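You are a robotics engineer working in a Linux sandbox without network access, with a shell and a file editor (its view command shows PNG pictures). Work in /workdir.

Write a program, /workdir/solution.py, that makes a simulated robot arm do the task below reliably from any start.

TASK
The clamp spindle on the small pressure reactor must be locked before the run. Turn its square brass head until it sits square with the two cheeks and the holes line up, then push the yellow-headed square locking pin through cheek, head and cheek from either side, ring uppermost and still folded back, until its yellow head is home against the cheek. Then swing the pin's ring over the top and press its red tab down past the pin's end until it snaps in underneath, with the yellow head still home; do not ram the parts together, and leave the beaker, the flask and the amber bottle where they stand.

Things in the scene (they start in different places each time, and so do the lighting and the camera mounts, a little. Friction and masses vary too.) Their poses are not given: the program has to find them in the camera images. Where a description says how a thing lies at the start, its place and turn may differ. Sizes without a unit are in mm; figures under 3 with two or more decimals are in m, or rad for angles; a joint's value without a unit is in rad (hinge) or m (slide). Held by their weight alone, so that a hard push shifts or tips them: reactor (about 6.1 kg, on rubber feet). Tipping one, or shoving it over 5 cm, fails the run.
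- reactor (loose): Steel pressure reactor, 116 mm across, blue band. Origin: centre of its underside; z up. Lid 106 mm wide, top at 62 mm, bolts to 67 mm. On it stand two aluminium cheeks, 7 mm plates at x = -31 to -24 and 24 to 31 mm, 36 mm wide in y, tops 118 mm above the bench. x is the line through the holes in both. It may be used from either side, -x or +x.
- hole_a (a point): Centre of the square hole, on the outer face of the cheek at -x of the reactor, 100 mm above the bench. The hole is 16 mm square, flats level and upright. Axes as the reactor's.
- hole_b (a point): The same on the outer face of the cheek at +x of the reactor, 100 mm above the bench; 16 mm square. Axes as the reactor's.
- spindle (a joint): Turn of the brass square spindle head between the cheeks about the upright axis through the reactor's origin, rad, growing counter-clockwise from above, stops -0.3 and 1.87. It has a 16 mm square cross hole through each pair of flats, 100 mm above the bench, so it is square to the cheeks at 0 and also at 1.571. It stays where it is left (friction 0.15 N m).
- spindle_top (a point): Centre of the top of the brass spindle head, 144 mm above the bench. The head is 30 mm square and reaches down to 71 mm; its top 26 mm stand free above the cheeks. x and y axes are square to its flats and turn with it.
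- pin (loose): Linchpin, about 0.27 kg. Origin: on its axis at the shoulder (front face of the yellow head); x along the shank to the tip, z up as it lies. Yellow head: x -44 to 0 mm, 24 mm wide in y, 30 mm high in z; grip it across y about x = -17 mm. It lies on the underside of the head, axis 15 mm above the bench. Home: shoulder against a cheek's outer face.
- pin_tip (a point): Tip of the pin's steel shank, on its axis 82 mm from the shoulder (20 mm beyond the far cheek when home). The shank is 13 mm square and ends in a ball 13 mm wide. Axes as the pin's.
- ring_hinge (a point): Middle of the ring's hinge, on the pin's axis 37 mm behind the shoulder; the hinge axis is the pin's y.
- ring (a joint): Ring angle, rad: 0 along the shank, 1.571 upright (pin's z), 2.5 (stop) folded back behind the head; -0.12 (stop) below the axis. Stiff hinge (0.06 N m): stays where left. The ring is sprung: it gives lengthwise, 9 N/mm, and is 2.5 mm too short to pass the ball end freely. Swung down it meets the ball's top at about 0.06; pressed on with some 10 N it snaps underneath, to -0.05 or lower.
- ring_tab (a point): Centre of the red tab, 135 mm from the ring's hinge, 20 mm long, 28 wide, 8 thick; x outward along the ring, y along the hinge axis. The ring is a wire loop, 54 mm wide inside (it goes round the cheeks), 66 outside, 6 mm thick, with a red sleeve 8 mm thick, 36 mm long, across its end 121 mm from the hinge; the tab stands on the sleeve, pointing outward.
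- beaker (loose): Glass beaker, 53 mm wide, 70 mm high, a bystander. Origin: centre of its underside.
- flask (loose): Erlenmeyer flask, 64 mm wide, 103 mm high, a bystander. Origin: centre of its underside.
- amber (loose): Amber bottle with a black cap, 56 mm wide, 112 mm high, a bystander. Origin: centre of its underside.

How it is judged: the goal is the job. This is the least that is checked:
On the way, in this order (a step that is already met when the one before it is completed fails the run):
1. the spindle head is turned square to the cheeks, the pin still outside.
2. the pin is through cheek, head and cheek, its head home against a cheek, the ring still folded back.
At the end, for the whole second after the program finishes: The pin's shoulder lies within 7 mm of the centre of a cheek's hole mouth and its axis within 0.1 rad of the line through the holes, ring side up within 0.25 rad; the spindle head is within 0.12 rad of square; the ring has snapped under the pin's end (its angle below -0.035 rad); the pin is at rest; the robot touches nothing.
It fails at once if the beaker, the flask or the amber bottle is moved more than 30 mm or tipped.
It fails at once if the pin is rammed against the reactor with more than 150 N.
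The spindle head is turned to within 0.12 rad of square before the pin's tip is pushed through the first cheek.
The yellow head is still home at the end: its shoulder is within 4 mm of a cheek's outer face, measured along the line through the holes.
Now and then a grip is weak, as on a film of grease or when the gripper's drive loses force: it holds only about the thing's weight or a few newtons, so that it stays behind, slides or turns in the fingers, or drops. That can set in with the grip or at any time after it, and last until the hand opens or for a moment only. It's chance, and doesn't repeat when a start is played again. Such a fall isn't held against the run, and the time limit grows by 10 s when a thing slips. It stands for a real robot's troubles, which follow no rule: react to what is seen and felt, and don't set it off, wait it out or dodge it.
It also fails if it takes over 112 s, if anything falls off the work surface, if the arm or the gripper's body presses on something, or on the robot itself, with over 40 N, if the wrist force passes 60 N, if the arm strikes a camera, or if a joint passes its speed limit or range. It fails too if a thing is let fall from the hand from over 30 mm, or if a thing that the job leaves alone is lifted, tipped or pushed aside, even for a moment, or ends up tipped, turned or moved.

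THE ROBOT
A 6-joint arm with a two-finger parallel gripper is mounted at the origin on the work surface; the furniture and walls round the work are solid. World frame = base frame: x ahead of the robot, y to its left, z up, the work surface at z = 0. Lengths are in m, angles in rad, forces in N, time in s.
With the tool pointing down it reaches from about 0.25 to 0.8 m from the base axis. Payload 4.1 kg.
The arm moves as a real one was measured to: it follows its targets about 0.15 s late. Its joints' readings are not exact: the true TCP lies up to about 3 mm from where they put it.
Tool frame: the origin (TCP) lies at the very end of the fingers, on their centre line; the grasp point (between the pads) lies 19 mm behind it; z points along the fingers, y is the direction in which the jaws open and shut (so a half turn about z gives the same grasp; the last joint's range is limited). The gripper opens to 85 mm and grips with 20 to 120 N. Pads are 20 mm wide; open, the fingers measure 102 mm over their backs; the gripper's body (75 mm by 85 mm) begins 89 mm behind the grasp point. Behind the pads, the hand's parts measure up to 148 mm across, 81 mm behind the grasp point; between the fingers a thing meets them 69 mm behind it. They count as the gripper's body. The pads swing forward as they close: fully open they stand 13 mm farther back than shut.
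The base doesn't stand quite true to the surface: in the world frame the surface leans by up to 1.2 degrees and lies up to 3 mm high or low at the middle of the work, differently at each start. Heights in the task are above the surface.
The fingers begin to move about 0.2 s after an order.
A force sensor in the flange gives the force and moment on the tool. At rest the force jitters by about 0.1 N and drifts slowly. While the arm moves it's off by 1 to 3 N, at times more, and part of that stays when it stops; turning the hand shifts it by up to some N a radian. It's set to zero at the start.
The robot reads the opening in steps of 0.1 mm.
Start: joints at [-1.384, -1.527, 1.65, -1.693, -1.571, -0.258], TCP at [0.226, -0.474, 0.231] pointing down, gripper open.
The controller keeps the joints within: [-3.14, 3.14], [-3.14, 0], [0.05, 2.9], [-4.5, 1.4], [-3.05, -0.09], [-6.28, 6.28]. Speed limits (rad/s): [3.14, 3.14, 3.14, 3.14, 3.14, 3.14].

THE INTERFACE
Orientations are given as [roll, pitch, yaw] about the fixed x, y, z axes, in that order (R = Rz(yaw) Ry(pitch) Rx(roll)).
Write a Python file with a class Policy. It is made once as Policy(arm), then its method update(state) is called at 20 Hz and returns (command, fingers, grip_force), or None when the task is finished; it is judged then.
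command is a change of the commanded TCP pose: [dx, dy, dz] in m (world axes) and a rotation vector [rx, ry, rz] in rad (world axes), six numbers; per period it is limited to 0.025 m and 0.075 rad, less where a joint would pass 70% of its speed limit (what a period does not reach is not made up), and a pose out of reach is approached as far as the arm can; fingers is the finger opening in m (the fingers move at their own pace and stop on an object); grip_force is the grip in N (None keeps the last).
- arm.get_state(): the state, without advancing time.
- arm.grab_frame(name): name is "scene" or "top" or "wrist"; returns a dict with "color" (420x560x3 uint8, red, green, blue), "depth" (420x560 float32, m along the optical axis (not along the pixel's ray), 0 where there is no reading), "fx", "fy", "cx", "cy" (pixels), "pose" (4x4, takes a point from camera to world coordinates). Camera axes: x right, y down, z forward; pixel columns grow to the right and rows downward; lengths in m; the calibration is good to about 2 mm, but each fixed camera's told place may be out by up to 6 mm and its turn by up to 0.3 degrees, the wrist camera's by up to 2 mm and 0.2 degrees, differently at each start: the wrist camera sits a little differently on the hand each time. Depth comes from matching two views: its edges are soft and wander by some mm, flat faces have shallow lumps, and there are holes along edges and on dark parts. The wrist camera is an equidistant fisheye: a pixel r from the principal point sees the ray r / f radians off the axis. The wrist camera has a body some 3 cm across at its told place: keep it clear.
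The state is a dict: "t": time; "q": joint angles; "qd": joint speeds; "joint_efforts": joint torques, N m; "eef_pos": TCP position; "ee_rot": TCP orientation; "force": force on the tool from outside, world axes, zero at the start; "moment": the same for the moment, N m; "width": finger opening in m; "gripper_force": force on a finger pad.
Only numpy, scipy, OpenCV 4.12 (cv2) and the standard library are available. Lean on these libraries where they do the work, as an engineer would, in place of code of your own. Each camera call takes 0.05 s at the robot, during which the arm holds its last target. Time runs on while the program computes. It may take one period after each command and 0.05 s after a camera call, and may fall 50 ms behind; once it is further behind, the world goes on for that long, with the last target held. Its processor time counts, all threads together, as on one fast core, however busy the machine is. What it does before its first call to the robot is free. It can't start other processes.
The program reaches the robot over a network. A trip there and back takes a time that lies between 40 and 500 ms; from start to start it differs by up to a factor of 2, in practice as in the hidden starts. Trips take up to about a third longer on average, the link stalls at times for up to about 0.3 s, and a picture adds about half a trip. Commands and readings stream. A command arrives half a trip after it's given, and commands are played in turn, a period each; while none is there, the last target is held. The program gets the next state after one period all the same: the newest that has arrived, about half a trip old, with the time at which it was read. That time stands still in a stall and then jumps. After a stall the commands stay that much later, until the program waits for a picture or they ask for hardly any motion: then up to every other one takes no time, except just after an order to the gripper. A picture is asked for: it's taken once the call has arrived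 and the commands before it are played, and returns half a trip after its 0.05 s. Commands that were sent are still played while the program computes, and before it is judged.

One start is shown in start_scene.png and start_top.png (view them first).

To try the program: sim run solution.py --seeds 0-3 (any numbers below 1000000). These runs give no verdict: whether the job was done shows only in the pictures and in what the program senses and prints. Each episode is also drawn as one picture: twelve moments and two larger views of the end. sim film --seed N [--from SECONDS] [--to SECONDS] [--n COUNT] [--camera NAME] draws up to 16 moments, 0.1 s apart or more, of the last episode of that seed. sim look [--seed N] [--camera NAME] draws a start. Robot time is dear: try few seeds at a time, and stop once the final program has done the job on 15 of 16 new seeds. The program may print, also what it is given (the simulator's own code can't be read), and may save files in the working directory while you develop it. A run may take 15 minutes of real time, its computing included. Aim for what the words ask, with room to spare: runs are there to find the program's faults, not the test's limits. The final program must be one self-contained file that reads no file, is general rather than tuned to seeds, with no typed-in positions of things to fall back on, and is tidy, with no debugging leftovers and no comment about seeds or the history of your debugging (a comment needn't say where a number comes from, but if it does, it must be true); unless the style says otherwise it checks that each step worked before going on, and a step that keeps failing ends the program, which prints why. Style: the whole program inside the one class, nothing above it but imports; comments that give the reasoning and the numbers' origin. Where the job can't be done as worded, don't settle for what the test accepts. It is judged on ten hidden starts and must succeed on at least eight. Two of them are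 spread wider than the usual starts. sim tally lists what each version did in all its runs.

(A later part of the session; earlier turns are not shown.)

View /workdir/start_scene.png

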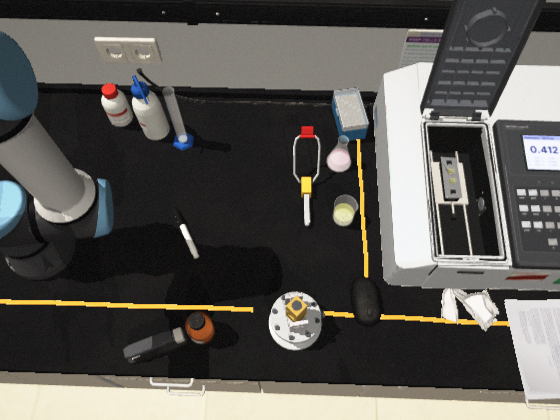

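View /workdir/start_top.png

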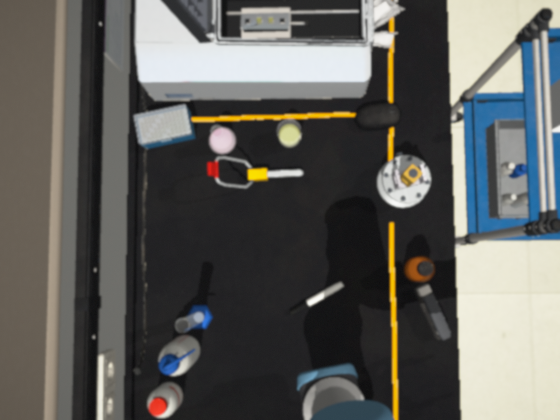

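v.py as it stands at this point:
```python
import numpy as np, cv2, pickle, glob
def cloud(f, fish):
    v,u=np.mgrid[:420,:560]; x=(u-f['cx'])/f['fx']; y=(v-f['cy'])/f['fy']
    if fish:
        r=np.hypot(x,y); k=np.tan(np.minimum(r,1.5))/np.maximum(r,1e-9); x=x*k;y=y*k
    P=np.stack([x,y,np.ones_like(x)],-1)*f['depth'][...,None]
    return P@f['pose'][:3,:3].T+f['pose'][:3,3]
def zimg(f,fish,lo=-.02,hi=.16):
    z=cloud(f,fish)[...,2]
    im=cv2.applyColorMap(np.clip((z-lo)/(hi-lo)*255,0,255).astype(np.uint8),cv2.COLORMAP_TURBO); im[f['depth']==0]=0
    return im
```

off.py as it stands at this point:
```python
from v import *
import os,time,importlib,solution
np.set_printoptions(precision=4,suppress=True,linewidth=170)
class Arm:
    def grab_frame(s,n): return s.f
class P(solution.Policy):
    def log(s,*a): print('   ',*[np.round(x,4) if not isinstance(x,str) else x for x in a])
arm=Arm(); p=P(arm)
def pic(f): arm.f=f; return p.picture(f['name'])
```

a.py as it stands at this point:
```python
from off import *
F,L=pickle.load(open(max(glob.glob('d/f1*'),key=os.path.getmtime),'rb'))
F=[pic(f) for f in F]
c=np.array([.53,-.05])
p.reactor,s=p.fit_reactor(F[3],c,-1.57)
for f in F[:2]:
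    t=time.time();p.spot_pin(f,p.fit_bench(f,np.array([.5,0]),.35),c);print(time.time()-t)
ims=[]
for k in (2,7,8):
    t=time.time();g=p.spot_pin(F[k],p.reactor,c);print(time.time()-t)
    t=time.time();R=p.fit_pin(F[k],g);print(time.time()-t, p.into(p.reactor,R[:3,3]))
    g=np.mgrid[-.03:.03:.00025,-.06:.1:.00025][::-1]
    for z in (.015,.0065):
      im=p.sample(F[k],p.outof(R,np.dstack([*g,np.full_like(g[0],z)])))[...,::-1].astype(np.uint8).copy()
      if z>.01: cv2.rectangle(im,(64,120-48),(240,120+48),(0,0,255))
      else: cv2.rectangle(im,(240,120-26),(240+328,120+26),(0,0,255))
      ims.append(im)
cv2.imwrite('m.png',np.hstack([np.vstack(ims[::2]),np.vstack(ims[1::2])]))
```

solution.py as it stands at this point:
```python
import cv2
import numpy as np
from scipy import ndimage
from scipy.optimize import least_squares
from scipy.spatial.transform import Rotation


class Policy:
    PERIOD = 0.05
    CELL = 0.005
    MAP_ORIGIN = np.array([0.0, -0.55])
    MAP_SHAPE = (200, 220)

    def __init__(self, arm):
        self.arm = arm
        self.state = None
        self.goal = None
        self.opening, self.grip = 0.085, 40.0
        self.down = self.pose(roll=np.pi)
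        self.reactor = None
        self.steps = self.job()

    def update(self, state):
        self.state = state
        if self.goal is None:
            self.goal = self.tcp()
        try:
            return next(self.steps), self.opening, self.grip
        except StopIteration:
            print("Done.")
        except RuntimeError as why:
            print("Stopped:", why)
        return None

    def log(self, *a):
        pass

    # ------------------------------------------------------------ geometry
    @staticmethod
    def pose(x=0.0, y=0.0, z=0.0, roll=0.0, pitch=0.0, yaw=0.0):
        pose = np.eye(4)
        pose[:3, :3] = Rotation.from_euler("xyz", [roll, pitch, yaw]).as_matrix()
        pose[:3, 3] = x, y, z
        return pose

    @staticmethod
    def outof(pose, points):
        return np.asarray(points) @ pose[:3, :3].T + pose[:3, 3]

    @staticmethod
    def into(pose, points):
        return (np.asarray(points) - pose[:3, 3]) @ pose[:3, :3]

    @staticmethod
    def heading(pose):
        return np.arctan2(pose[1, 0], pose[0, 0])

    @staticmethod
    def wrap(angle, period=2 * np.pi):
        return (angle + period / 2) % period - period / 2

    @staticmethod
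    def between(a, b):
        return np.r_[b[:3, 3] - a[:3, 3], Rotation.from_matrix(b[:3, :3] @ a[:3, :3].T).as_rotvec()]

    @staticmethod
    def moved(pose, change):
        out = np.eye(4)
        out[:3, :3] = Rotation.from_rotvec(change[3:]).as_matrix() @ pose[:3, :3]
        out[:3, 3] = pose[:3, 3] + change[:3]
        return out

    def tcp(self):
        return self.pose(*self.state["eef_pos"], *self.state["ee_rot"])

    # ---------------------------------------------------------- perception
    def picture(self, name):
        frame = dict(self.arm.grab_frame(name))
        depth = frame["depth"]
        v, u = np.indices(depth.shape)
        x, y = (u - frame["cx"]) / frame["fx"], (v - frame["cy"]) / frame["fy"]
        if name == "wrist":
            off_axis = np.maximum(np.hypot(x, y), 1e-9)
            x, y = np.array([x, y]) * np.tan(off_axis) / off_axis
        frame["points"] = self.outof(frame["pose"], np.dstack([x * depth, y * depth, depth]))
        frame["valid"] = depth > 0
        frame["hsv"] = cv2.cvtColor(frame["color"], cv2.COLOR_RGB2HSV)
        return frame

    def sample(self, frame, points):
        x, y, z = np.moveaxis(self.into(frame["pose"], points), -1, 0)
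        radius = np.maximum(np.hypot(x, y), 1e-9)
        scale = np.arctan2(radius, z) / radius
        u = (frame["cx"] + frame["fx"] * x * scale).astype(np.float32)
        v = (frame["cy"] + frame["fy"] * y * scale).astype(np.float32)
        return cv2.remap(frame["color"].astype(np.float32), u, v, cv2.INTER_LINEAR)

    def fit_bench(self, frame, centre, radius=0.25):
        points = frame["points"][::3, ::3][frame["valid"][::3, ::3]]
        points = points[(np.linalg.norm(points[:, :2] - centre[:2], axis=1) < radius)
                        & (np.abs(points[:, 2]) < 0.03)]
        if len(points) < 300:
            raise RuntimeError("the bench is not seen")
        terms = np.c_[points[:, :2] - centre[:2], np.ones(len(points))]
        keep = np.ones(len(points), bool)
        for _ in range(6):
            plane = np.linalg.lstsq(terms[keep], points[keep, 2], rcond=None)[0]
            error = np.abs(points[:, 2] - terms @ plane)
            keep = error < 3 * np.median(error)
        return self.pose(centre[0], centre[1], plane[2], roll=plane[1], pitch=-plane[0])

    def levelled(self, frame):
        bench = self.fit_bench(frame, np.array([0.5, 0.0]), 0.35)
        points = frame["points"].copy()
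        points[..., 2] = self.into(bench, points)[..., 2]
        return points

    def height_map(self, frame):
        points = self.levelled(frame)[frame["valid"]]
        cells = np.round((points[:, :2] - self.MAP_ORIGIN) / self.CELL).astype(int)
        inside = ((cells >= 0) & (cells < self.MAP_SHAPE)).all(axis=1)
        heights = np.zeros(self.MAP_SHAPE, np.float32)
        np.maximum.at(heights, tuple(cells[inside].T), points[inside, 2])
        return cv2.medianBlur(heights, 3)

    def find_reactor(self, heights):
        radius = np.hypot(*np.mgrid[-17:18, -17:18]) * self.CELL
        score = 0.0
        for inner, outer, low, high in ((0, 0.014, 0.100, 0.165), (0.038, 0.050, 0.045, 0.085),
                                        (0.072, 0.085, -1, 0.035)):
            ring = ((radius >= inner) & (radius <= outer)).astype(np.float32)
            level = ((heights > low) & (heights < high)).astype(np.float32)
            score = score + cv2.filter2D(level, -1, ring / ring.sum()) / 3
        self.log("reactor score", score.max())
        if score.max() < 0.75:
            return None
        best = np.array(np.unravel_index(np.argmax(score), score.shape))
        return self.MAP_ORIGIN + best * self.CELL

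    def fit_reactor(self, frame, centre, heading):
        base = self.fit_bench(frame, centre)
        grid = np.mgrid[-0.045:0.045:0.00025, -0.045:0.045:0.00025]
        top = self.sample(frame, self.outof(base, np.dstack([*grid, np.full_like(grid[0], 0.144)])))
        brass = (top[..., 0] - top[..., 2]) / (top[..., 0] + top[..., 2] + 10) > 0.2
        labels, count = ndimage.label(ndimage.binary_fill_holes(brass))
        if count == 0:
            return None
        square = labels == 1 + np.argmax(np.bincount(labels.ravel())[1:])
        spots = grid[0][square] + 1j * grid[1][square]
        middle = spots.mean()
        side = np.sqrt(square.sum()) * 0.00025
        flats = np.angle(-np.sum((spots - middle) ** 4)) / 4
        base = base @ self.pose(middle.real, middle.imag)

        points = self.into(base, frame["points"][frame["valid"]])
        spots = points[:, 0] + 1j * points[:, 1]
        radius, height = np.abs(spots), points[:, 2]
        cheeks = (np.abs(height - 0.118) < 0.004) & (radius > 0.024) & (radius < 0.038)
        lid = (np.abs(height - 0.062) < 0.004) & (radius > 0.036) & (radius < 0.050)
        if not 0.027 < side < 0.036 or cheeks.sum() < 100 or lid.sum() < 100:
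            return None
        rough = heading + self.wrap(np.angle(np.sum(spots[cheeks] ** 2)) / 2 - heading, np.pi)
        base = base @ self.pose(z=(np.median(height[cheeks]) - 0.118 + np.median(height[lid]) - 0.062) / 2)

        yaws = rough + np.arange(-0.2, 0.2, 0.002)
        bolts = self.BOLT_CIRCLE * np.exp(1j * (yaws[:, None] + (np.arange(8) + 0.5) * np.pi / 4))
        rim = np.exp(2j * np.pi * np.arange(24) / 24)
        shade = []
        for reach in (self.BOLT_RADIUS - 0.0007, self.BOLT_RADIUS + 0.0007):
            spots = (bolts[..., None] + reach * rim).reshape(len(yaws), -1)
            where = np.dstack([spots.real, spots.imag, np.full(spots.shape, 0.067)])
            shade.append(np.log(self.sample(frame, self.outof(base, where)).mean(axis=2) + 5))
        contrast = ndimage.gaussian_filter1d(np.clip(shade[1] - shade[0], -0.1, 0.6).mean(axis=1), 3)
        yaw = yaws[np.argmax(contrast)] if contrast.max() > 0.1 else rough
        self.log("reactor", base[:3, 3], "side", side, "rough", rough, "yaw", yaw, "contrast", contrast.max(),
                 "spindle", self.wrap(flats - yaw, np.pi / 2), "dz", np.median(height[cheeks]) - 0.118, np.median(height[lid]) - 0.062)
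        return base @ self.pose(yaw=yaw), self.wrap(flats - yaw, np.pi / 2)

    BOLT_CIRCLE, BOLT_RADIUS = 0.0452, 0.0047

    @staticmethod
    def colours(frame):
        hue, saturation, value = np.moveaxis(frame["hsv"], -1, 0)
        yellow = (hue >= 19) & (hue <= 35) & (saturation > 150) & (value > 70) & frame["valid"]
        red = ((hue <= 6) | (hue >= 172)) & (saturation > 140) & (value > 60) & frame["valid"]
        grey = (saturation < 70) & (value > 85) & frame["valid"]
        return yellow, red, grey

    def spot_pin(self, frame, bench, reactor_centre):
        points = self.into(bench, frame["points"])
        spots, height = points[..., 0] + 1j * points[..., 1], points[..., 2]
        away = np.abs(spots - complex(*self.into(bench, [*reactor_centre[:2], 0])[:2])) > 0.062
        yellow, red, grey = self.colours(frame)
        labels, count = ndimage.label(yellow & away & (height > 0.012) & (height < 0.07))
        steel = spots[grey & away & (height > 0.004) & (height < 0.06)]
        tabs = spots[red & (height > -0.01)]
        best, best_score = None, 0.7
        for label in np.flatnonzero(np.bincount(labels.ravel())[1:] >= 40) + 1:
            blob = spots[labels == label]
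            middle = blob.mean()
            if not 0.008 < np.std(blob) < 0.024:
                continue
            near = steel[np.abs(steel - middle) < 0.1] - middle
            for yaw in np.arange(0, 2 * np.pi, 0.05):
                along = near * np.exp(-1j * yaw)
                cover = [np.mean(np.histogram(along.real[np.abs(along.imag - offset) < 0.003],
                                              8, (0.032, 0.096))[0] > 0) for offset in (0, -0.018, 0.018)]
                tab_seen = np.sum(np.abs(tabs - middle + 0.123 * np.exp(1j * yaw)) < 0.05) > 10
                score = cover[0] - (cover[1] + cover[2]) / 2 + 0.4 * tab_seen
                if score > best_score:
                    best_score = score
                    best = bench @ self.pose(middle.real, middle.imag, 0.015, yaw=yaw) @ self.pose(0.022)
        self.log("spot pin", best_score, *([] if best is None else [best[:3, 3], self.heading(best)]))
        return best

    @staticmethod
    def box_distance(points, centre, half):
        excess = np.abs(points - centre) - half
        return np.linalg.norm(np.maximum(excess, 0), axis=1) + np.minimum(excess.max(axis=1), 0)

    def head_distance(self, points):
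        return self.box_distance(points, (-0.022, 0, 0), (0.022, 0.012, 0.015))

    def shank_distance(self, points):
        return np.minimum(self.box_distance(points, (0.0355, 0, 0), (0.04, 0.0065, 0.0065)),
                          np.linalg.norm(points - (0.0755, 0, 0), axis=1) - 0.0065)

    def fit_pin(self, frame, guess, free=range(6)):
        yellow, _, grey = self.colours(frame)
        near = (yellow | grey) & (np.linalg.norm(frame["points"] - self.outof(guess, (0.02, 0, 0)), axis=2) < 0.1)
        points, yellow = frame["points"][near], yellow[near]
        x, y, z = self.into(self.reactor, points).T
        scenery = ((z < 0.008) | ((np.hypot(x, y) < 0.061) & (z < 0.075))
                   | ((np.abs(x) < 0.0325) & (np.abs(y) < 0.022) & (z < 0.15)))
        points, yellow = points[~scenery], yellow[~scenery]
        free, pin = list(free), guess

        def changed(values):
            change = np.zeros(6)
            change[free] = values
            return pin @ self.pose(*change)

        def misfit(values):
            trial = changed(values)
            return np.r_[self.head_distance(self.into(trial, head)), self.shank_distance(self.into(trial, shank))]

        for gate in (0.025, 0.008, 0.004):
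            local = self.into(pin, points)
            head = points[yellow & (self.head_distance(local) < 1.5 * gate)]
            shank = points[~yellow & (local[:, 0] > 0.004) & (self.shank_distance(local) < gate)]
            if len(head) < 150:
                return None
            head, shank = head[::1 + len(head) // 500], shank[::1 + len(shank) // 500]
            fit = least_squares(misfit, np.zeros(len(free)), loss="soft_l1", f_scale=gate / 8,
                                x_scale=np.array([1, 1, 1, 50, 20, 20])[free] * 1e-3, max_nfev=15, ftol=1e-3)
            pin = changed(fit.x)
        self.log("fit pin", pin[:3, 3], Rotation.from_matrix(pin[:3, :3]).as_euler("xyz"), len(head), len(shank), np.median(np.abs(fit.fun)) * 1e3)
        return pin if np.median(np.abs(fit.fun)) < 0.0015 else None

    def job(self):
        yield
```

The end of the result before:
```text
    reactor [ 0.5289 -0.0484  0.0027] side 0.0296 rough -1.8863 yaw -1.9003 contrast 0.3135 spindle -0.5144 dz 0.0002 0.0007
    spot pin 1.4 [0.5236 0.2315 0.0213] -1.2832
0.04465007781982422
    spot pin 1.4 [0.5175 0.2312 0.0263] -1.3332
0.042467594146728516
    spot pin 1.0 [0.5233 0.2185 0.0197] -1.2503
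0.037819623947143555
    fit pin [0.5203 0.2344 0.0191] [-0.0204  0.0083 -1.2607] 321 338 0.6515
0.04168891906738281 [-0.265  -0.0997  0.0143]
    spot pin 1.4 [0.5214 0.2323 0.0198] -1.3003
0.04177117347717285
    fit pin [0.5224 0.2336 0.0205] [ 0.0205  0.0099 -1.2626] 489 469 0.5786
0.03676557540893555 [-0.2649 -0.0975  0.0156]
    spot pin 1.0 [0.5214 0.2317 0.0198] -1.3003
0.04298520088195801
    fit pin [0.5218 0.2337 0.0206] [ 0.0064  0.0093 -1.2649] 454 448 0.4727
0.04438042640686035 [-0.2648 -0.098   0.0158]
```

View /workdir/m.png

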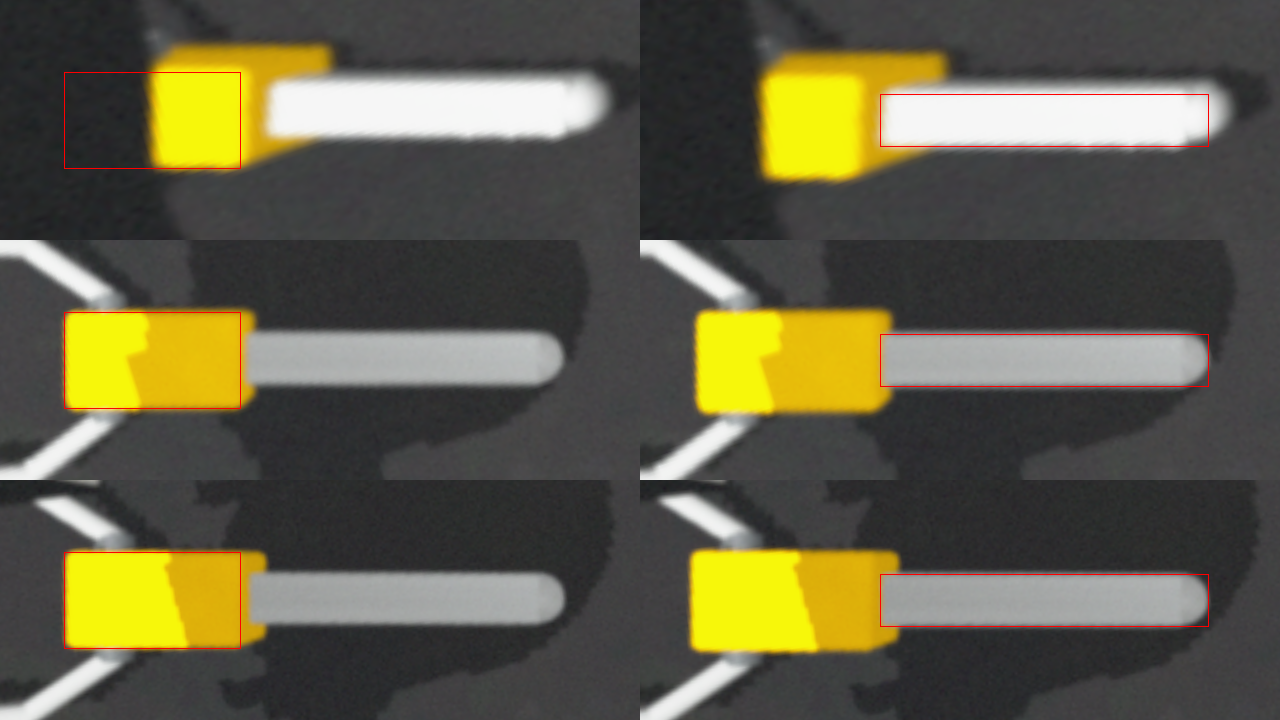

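```bash
cd /workdir; python3 - <<'E'
s=open('solution.py').read()
i=s.index('    def job(self)')
s=s[:i]+'''    # -------------------------------------------------------------- motion
    def step(self, target):
        change = self.between(self.goal, target)
        self.goal = target
        yield change

    def wait(self, seconds):
        for _ in range(round(seconds / self.PERIOD)):
            yield from self.step(self.goal)

    def move(self, target, speed=0.25, turn=0.8, settle=True):
        start, change = self.goal, self.between(self.goal, target)
        distance, angle = np.linalg.norm(change[:3]), np.linalg.norm(change[3:])
        seconds = max(distance / speed, angle / turn, np.sqrt(5 * distance), np.sqrt(angle), 0.1)
        for phase in np.linspace(0, np.pi, int(seconds / self.PERIOD) + 2)[1:]:
            yield from self.step(self.moved(start, change * (1 - np.cos(phase)) / 2))
        if settle:
            yield from self.settle()

    def settle(self):
        for tick in range(30):
            error = self.between(self.tcp(), self.goal)
            still = np.abs(self.state["qd"]).max() < 0.01
            if still and np.linalg.norm(error[:3]) < 0.0005 and np.linalg.norm(error[3:]) < 0.003:
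                return
            yield from self.step(self.goal)
        self.log("not settled", error)

    def fingers(self, opening, grip=None):
        self.opening, self.grip = opening, grip or self.grip
        begun, seen = self.state["t"], []
        while self.state["t"] < begun + 2.0:
            yield from self.step(self.goal)
            now, width = self.state["t"], self.state["width"]
            seen.append((now, width))
            steady = np.ptp([w for t, w in seen if t > now - 0.16]) < 0.0003
            if abs(width - opening) < 0.002 or (steady and now > begun + 0.6 and self.state["gripper_force"] > 1):
                return

    def force(self, ticks=4):
        readings = []
        for _ in range(ticks):
            yield from self.step(self.goal)
            readings.append(self.state["force"])
        return np.mean(readings, axis=0)

    def rise(self, height, settle=False):
        lift = height - self.into(self.reactor, self.goal[:3, 3])[2]
        if lift > 0.001:
            yield from self.move(self.moved(self.goal, np.r_[lift * self.reactor[:3, 2], 0, 0, 0]), settle=settle)

    # ----------------------------------------------------------------- job
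    def job(self):
        self.survey()
        yield from self.square_spindle()
        yield from self.place_pin()
        yield from self.close_ring()

    def survey(self):
        top = self.picture("top")
        self.heights = self.height_map(top)
        centre = self.find_reactor(self.heights)
        if centre is None:
            raise RuntimeError("the reactor is not seen")
        bench = self.fit_bench(top, centre, 0.35)
        self.pin = self.spot_pin(top, bench, centre)
        if self.pin is None:
            raise RuntimeError("the pin is not seen")
        self.reactor = bench @ self.pose(yaw=self.heading(self.pin))

    def look_at_reactor(self):
        for _ in range(3):
            yield from self.move(self.reactor @ self.pose(-0.08, 0, 0.175) @ self.down)
            frame = self.picture("wrist")
            found = self.fit_reactor(frame, self.reactor[:3, 3], self.heading(self.reactor))
            if found:
                self.reactor, skew = found
                if np.abs(self.into(self.reactor, frame["pose"][:3, 3])[:2]).max() < 0.012:
                    return skew
        raise RuntimeError("the reactor cannot be measured")

    def square_spindle(self):
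        self.opening = 0.055
        skew = yield from self.look_at_reactor()
        for _ in range(4):
            yield from self.move(self.reactor @ self.pose(z=0.165, yaw=skew) @ self.down, settle=False)
            yield from self.move(self.reactor @ self.pose(z=0.124, yaw=skew) @ self.down)
            zero = yield from self.force()
            self.log("grip spindle")
            yield from self.fingers(0.0, 30.0)
            yield from self.wait(0.5)
            self.log("turn", self.state["force"] - zero, self.state["width"])
            yield from self.move(self.reactor @ self.pose(z=0.124) @ self.down, turn=0.5)
            self.log("turned", self.state["force"] - zero)
            yield from self.fingers(0.05)
            yield from self.rise(0.17)
            skew = yield from self.look_at_reactor()
            if abs(skew) < 0.035:
                return
        raise RuntimeError("the spindle does not turn square")

    def look_at_pin(self):
        yield from self.move(self.pin @ self.pose(-0.04, 0, 0.075) @ self.down)
        frame = self.picture("wrist")
        self.pin = self.fit_pin(frame, self.pin)

    def look_in_hand(self):
        guess = self.tcp() @ self.held
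        pin = self.fit_pin(self.picture("wrist"), guess, free=(0, 1, 2, 4))
        self.log("in hand moved", self.between(np.eye(4), np.linalg.inv(guess) @ pin) * 1e3)
        self.held = np.linalg.inv(self.tcp()) @ pin

    def hand_for(self, pin):
        return pin @ np.linalg.inv(self.held)

    def place_pin(self):
        self.opening = 0.046
        over = self.pin @ self.pose(-0.04, 0, 0.16) @ self.down
        yield from self.move(over, settle=False)
        yield from self.look_at_pin()
        grasp = self.pose(-0.017, 0, -0.009) @ self.down
        self.held = np.linalg.inv(grasp)
        yield from self.move(self.pin @ self.pose(z=0.04) @ grasp, settle=False)
        yield from self.move(self.pin @ grasp)
        zero = yield from self.force()
        m0 = self.state["moment"]
        yield from self.fingers(0.0, 60.0)
        self.log("gripped", self.state["force"] - zero, self.state["width"], self.state["gripper_force"])
        yield from self.move(self.pin @ self.pose(z=0.025) @ grasp)
        f = yield from self.force()
        self.log("lifted", (f - zero) @ self.pin[:3, :3], (self.state["moment"] - m0) @ self.pin[:3, :3])
        self.look_in_hand()
        yield from self.move(self.hand_for(self.reactor @ self.pose(-0.165, 0, 0.04)), settle=False)
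        yield from self.move(self.hand_for(self.reactor @ self.pose(-0.16, 0, 0.1)), settle=False)
        yield from self.move(self.hand_for(self.reactor @ self.pose(-0.125, 0, 0.1)))
        self.look_in_hand()
        yield from self.insert()
        self.look_in_hand()
        yield from self.fingers(0.046)
        yield from self.rise(0.2, settle=True)
        self.pin = self.fit_pin(self.picture("wrist"), self.reactor @ self.pose(-0.031, 0, 0.1))
        self.log("pin in reactor", self.into(self.reactor, self.pin[:3, 3]))

    def insert(self):
        at = np.array([-0.118, 0, 0.1])
        yield from self.move(self.hand_for(self.reactor @ self.pose(*at)))
        zero = yield from self.force()
        self.log("insert")
        while at[0] < -0.028:
            force = (self.state["force"] - zero) @ self.reactor[:3, :3]
            if force[0] < -6:
                break
            at[1:] += 1e-4 * self.PERIOD * (force[1:] - np.clip(force[1:], -2, 2))
            at[0] += self.PERIOD * (0.008 if at[0] < -0.103 else 0.02 if at[0] < -0.037 else 0.004)
            yield from self.step(self.hand_for(self.reactor @ self.pose(*at)))
        yield from self.wait(0.6)
        self.log("inserted", at, (self.state["force"] - zero) @ self.reactor[:3, :3])

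    def close_ring(self):
        hinge = self.reactor @ self.pose(-0.068, 0, 0.1)

        def pusher(angle):
            c, s = np.cos(angle), np.sin(angle)
            if angle > np.pi / 2:
                overlap = np.interp(angle, (np.pi / 2, 2.6), (0.013, 0.022))
                x, z = 0.145 * c - 0.004 * s, 0.145 * s + 0.004 * c - overlap
            else:
                reach = np.interp(angle, (0.2, np.pi / 2), (0.147, 0.132))
                x, z = reach * c - 0.004 * s, reach * s + 0.004 * c
            return hinge @ self.pose(x - 0.01, 0, z) @ self.down

        self.opening, self.grip = 0.0, 20.0
        yield from self.rise(0.22)
        start = pusher(2.6)
        yield from self.move(hinge @ self.pose(-0.15, 0, 0.12) @ self.down, settle=False)
        yield from self.move(hinge @ self.pose(-0.15, 0, 0.05) @ self.down)
        zero = yield from self.force()
        yield from self.move(start, settle=False)
        self.log("swing")
        for angle in np.arange(2.6, 0.15, -0.025):
            yield from self.step(pusher(angle))
        yield from self.move(hinge @ self.pose(0.137, 0, 0.018) @ self.down)
        zero = yield from self.force()
        self.log("press")
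        for z in np.arange(0.018, -0.0105, -0.0004):
            yield from self.step(hinge @ self.pose(0.137 + (0.018 - z) * 0.15, 0, z) @ self.down)
            if np.linalg.norm(self.state["force"] - zero) > 28:
                break
        yield from self.wait(0.5)
        self.log("pressed", z)
        yield from self.rise(0.175)
        self.opening = 0.06
        yield from self.move(self.reactor @ self.pose(-0.04, 0, 0.2) @ self.down)
        frame = self.picture("wrist")
        self.pin = self.fit_pin(frame, self.reactor @ self.pose(-0.031, 0, 0.1))
        self.log("pin in reactor", self.into(self.reactor, self.pin[:3, 3]))
        tab = self.into(self.pin, frame["points"][self.colours(frame)[1]])
        tab = tab[np.linalg.norm(tab - (0.098, 0, 0), axis=1) < 0.04]
        self.log("tab", np.median(tab, axis=0))
'''
open('solution.py','w').write(s)
E
cat > wrap.txt <<'E'

import pickle, time
Base = Policy
class Policy(Base):
    def __init__(s, arm):
        s.F=[]; s.L=[]; s.ev=[]; super().__init__(arm)
        s.fn='/workdir/d/r_%d.pkl'%(time.time()*1000%1e9)
    def log(s,*a):
        np.set_printoptions(precision=4,suppress=True,linewidth=200)
        m='%.1f '%s.state['t']+' '.join(x if isinstance(x,str) else str(np.round(x,4)) for x in a); s.ev.append(m); print(m)
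    def picture(s,n):
        f=super().picture(n); s.F.append(dict({k:f[k] for k in('color','depth','fx','fy','cx','cy','pose')},name=n,st=s.state,reactor=s.reactor,pin=getattr(s,'pin',None))); return f
    def update(s,st):
        try: r=super().update(st)
        except Exception:
            import traceback; print(traceback.format_exc()); r=None
        s.L.append((st,s.goal,s.reactor,s.opening))
        if r is None: print(s.fn); pickle.dump((s.F,s.L,s.ev),open(s.fn,'wb'))
        return r
E
cat solution.py wrap.txt > dev.py; sim run dev.py --seeds 0
```

```text
seed 0: ran (46.68 s)
  peaks (forces smoothed over 0.04 s; joint_speed as a share of its limit): {'wrist_N': 16.6, 'joint_speed': 0.34}
  printed:
    0.0 reactor score 0.9905
    0.0 spot pin 1.4 [0.5236 0.2314 0.0215] -1.2832
    2.9 reactor [ 0.5284 -0.0482  0.0025] side 0.0295 rough -1.8741 yaw -1.9001 contrast 0.3291 spindle -0.5144 dz 0.0001 0.0006
    5.7 grip spindle
    6.9 turn [ 2.3044 -3.3805  2.8923] 0.028
    8.4 turned [-4.5286  2.5524  7.8343]
    10.5 reactor [ 0.5296 -0.0492  0.0026] side 0.0296 rough -1.8973 yaw -1.8993 contrast 0.3788 spindle -0.0022 dz 0.0001 0.0006
    13.0 fit pin [0.5216 0.2335 0.0207] [ 0.005   0.0119 -1.2647] 421 497 0.5303
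    15.6 gripped [-0.733  -0.2728  5.1697] 0.0206 60.7439
    16.6 lifted [-0.1226 -0.1269 -3.3911] [-0.0067 -0.0192  0.0064]
    16.6 fit pin [0.522  0.2339 0.0451] [ 0.0043  0.0071 -1.2647] 441 500 0.4338
    16.6 in hand moved [-0.5688  0.7819 -0.3571  0.     -4.8175  0.    ]
    19.2 fit pin [0.5687 0.0688 0.1032] [-0.0004  0.0074 -1.8994] 498 465 0.4525
    19.2 in hand moved [ 0.2338 -0.7645 -0.0144 -0.      0.5101  0.    ]
    20.1 insert
    27.9 inserted [-0.0288  0.      0.1   ] [-15.6922   1.5819  -0.7189]
    27.9 fit pin [ 0.5398 -0.0205  0.1027] [ 0.0001  0.0104 -1.898 ] 490 470 0.4339
    27.9 in hand moved [-0.5379  0.6486  0.0756 -0.     -0.5317  0.    ]
    29.9 fit pin [ 0.5406 -0.0196  0.1013] [-0.0288 -0.0434 -1.9061] 452 317 0.5373
    29.9 pin in reactor [-0.0323  0.001   0.0984]
    33.1 swing
    38.9 press
    43.0 pressed -0.0104
    45.1 fit pin [ 0.5402 -0.0196  0.1012] [-0.0251 -0.0444 -1.9022] 458 342 0.5014
    45.1 pin in reactor [-0.0322  0.0006  0.0984]
    45.1 tab [ 0.0936  0.0004 -0.0094]
    Done.
    /workdir/d/r_218123872.pkl
seed 0 drawn, picture: /workdir/pics/film_3_0.png
1 run
```

View /workdir/pics/film_3_0.png

```bash
cd /workdir; cat > plot.py <<'E'
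from v import *
import sys,os
fn=sys.argv[1] if len(sys.argv)>1 else max(glob.glob('d/r_*'),key=os.path.getmtime)
F,L,ev=pickle.load(open(fn,'rb'))
t=np.array([l[0]['t'] for l in L]); R=L[-1][2]
f=np.array([l[0]['force'] for l in L])@R[:3,:3]
pos=(np.array([l[0]['eef_pos'] for l in L])-R[:3,3])@R[:3,:3]
g=(np.array([l[1][:3,3] for l in L])-R[:3,3])@R[:3,:3]
w=np.array([[l[0]['width']*1e3,l[0]['gripper_force'],l[3]*1e3] for l in L])
def panel(Y,lo,hi,st,name):
    im=np.full((280,1700,3),255,np.uint8); X=(t/t[-1]*1650+40)
    for y in np.arange(lo,hi+1e-9,st):
        v=int(270-(y-lo)/(hi-lo)*260); cv2.line(im,(40,v),(1700,v),(220,)*3); cv2.putText(im,'%g'%y,(0,v+4),0,.4,(0,0,0))
    for s in range(0,int(t[-1])+1,2):
        u=int(s/t[-1]*1650+40); cv2.line(im,(u,0),(u,270),(220,)*3); cv2.putText(im,str(s),(u,278),0,.35,(0,0,0))
    for k,c in enumerate([(0,0,255),(0,160,0),(255,0,0)]): cv2.polylines(im,[np.c_[X,270-(Y[:,k]-lo)/(hi-lo)*260].astype(np.int32)],False,c)
    cv2.putText(im,name,(60,25),0,.6,(0,0,0)); return im
cv2.imwrite('m.png',np.vstack([panel(f,-20,20,5,'force rgb=xyz'),panel(pos*1e3,-250,250,50,'pos'),panel((g-pos)*1e3,-10,10,2,'err'),panel(w,0,100,10,'width,gripforce,order')]))
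W=[f['color'][...,::-1] for f in F if f['name']=='wrist']; W=W[-12:]; W+=[W[0]*0]*(-len(W)%3)
cv2.imwrite('w.png',np.vstack([np.hstack(W[k:k+3]) for k in range(0,len(W),3)]))
E
python3 plot.py
```

View /workdir/m.png

View /workdir/w.png

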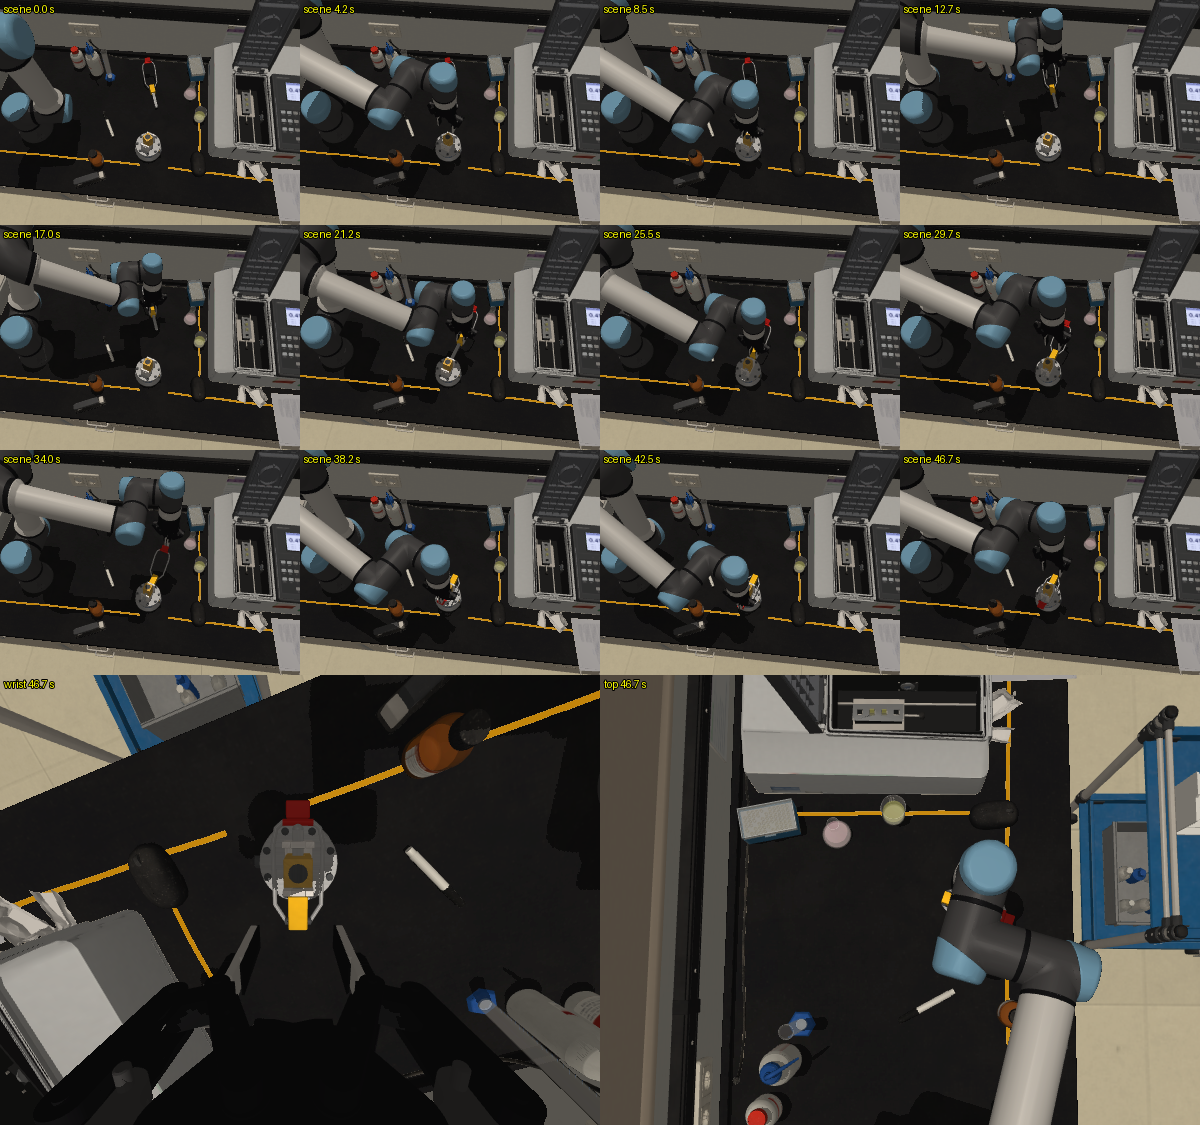

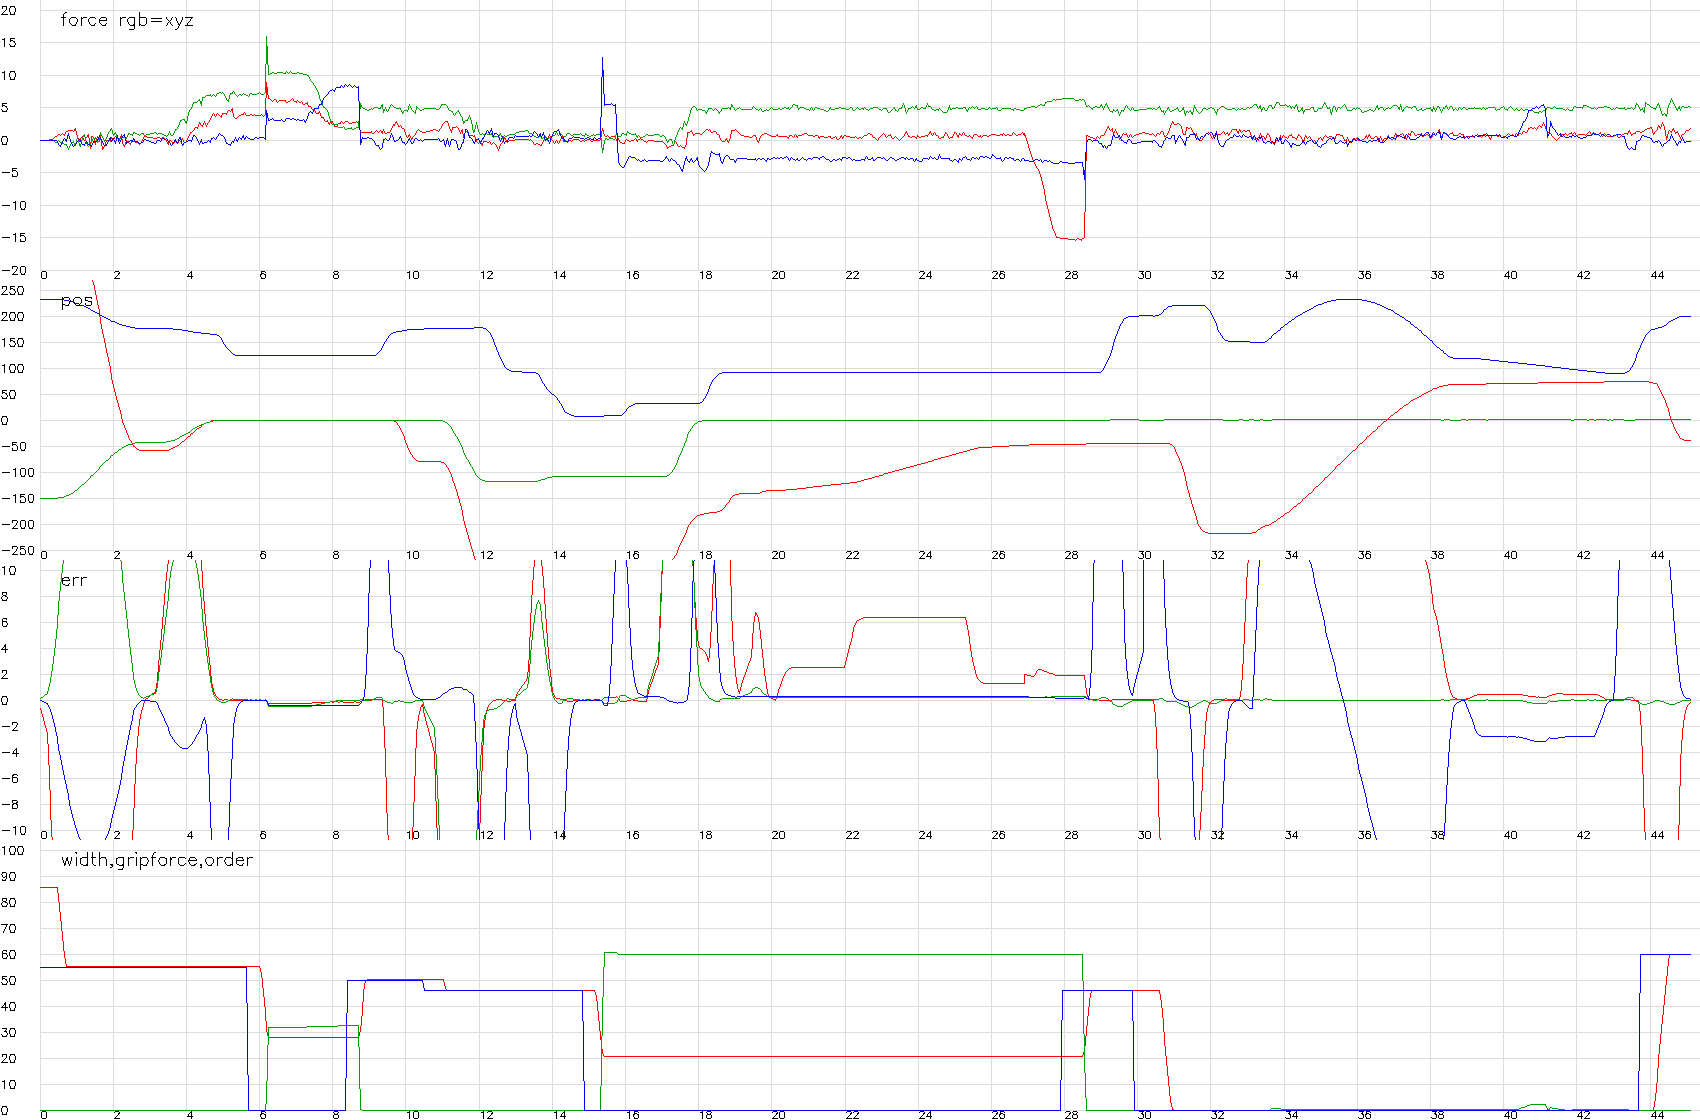

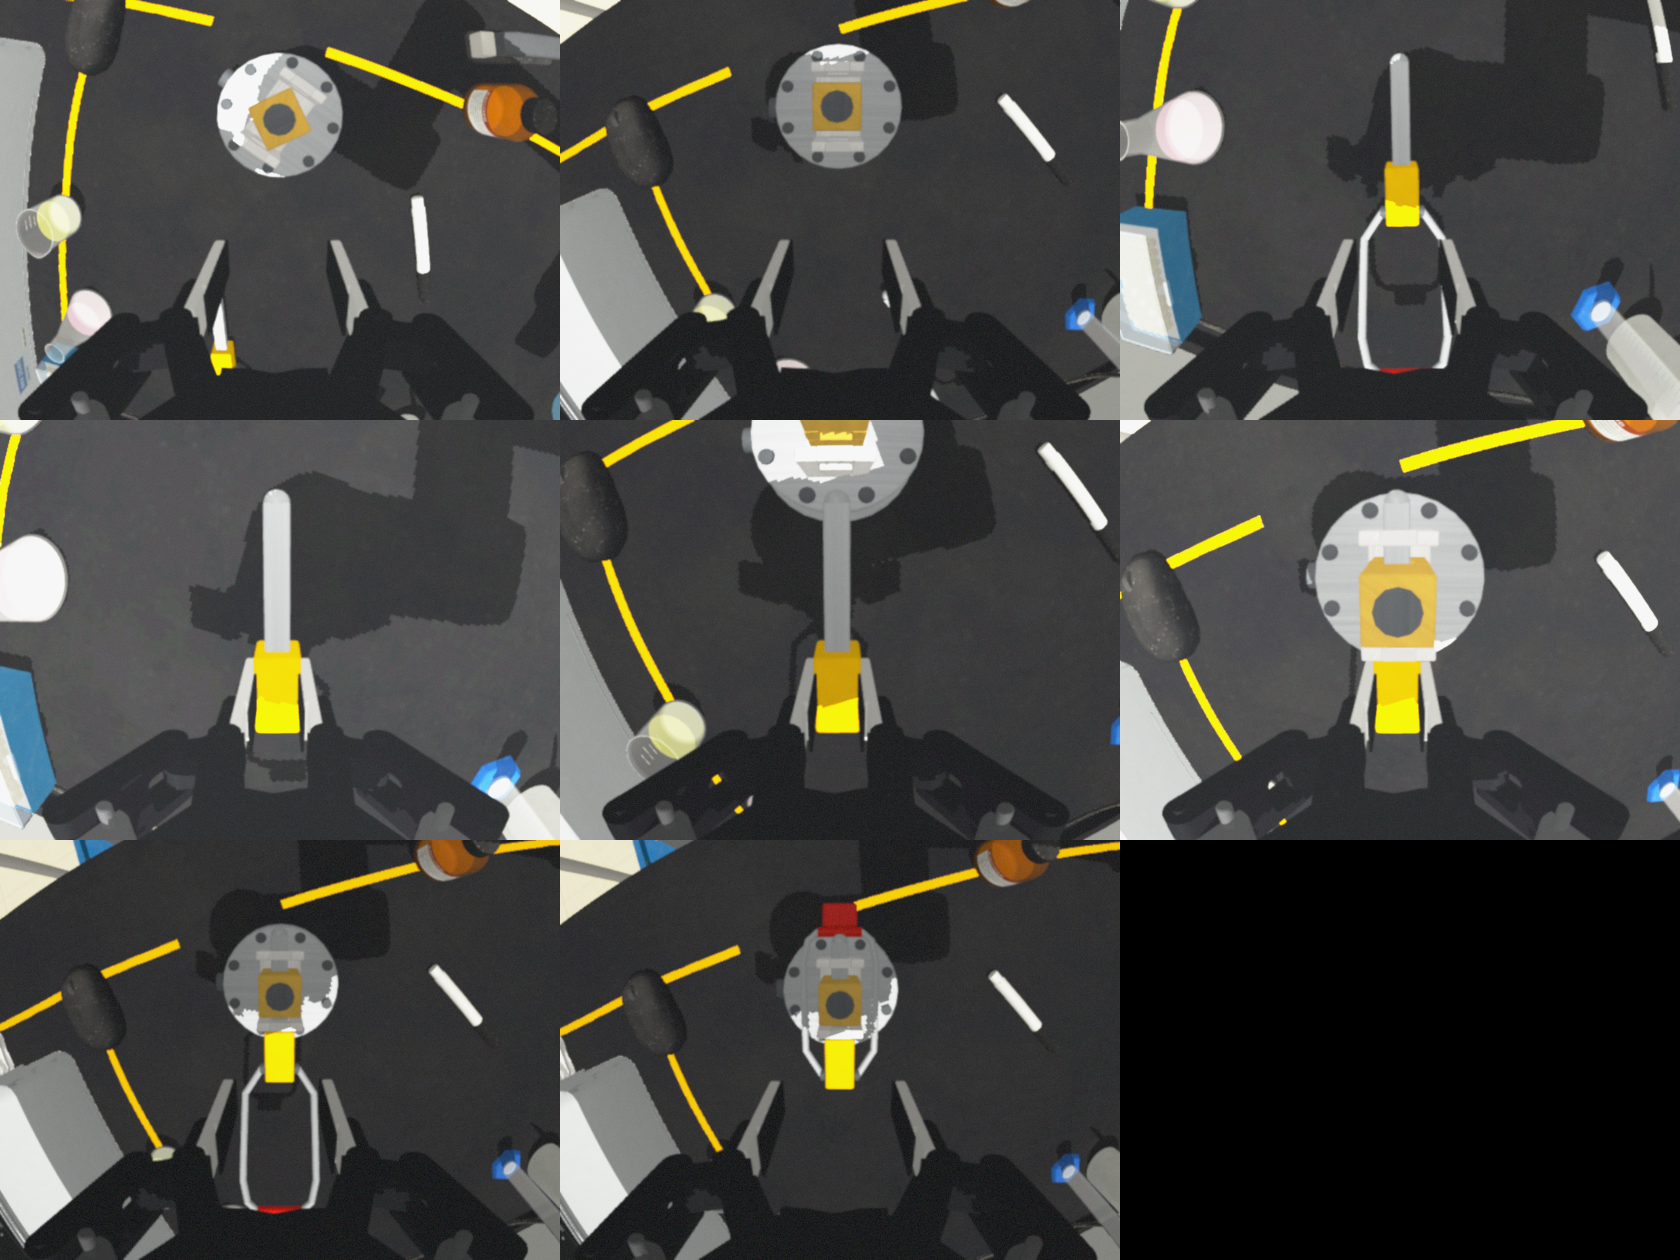

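```bash
cd /workdir; cat > a.py <<'E'
from off import *
F,L,ev=pickle.load(open(max(glob.glob('d/r_*'),key=os.path.getmtime),'rb'))
R=L[-1][2]; p.reactor=R
for f in F[1:]:
    p.state=f['st']; print(f['st']['t'],p.between(np.eye(4),np.linalg.inv(p.tcp())@f['pose'])*1e3)
ims=[]
for k in (4,5,6):
    f=pic(F[k]); p.state=f['st']; g=p.tcp()@np.linalg.inv(p.pose(-.017,0,-.009)@p.down)
    for free in ((0,1,2,4),range(6)):
        r=p.fit_pin(f,g,free); print(p.into(f['pose'],r[:3,3])*1e3, p.into(f['pose'],p.outof(r,(.08,0,0)))*1e3)
    r=p.fit_pin(f,g,(0,1,2,4))
    g=np.mgrid[-.03:.03:.00025,-.06:.1:.00025][::-1]
    for z in (.015,.0065):
      im=p.sample(f,p.outof(r,np.dstack([*g,np.full_like(g[0],z)])))[...,::-1].astype(np.uint8).copy()
      if z>.01: cv2.rectangle(im,(64,120-48),(240,120+48),(0,0,255))
      else: cv2.rectangle(im,(240,120-26),(240+328,120+26),(0,0,255))
      ims.append(im)
cv2.imwrite('m.png',np.hstack([np.vstack(ims[::2]),np.vstack(ims[1::2])]))
t=np.array([l[0]['t'] for l in L]); W=np.array([np.r_[l[0]['force']@R[:3,:3],l[0]['moment']@R[:3,:3]] for l in L])
for a,b in((20,26.5),(28.7,30.3),(13,15),(16.2,17)): print(W[(t>a)&(t<b)].mean(0))
print(np.array([l[0]['qd'] for l in L])[(t>6.5)&(t<6.9)])
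E
python3 a.py
```

View /workdir/m.png

```text
2.8667 [  80.0474    2.0486 -189.0073 -212.8507 -212.969  1559.7633]
10.5 [  80.0241    2.1723 -189.0195 -212.8702 -212.9264 1559.6886]
13.0333 [  80.16      2.1741 -188.8889 -212.8101 -213.005  1559.5721]
16.6167 [  80.1735    2.169  -189.018  -212.8761 -212.9373 1559.6307]
19.1583 [  80.3962    2.1819 -188.9994 -212.912  -212.911  1559.5099]
27.9417 [  80.1668    2.1723 -189.0192 -212.8789 -212.9776 1559.58  ]
29.9 [  80.174     2.1752 -189.1639 -212.937  -212.8742 1559.6378]
45.0917 [  80.0266    2.1735 -189.0453 -212.883  -212.9236 1559.6934]
    fit pin [0.522  0.2339 0.0451] [ 0.0043  0.0071 -1.2647] 441 500 0.4338
[ -2.9691  13.0797 190.8588] [ -2.9175 -63.891  169.0524]
    fit pin [0.5215 0.2339 0.0451] [ 0.0005  0.008  -1.2583] 441 500 0.4306
[ -2.52    13.1497 190.8389] [ -2.9824 -63.8399 169.1042]
    fit pin [0.522  0.2339 0.0451] [ 0.0043  0.0071 -1.2647] 441 500 0.4338
    fit pin [0.5687 0.0688 0.1032] [-0.0004  0.0074 -1.8994] 498 465 0.4525
[ -2.2296  13.0686 190.8507] [ -2.168  -63.9129 169.0828]
    fit pin [0.569  0.0686 0.1032] [-0.0118  0.0073 -1.8919] 498 465 0.4547
[ -2.5625  12.9684 190.8263] [ -3.1004 -64.0101 169.0542]
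    fit pin [0.5687 0.0688 0.1032] [-0.0004  0.0074 -1.8994] 498 465 0.4525
    fit pin [ 0.5398 -0.0205  0.1027] [ 0.0001  0.0104 -1.898 ] 490 470 0.4339
[ -2.8542  13.3765 190.8823] [ -2.799 -63.593 169.072]
    fit pin [ 0.5404 -0.0207  0.1027] [-0.004   0.0104 -1.9078] 490 470 0.4247
[ -3.5586  13.3237 190.8731] [ -2.7192 -63.6426 169.0673]
    fit pin [ 0.5398 -0.0205  0.1027] [ 0.0001  0.0104 -1.898 ] 490 470 0.4339
[ 0.6028  4.8039 -2.882   0.1723 -0.0634  0.0065]
[ 0.855   4.7692 -0.2559  0.1688 -0.0487  0.0042]
[-0.1284  0.7258  0.5066  0.0477 -0.0122 -0.0006]
[-0.0797  0.6425 -3.0799  0.0488 -0.0372 -0.0029]
[[ 0.0001 -0.0005 -0.0006 -0.0004  0.0002  0.001 ]
 [ 0.0003 -0.0006  0.0006 -0.0003 -0.0001  0.0002]
 [ 0.      0.0001  0.0002 -0.0004 -0.0002 -0.0003]
 [ 0.0002  0.     -0.0007 -0.0006 -0.0004 -0.0004]
 [-0.0004  0.0005  0.0002  0.0009 -0.0009  0.0004]
 [-0.0001  0.0004  0.0002 -0.0003  0.0009 -0.    ]
 [ 0.0007 -0.0007 -0.0003 -0.0001  0.0001 -0.    ]]
```

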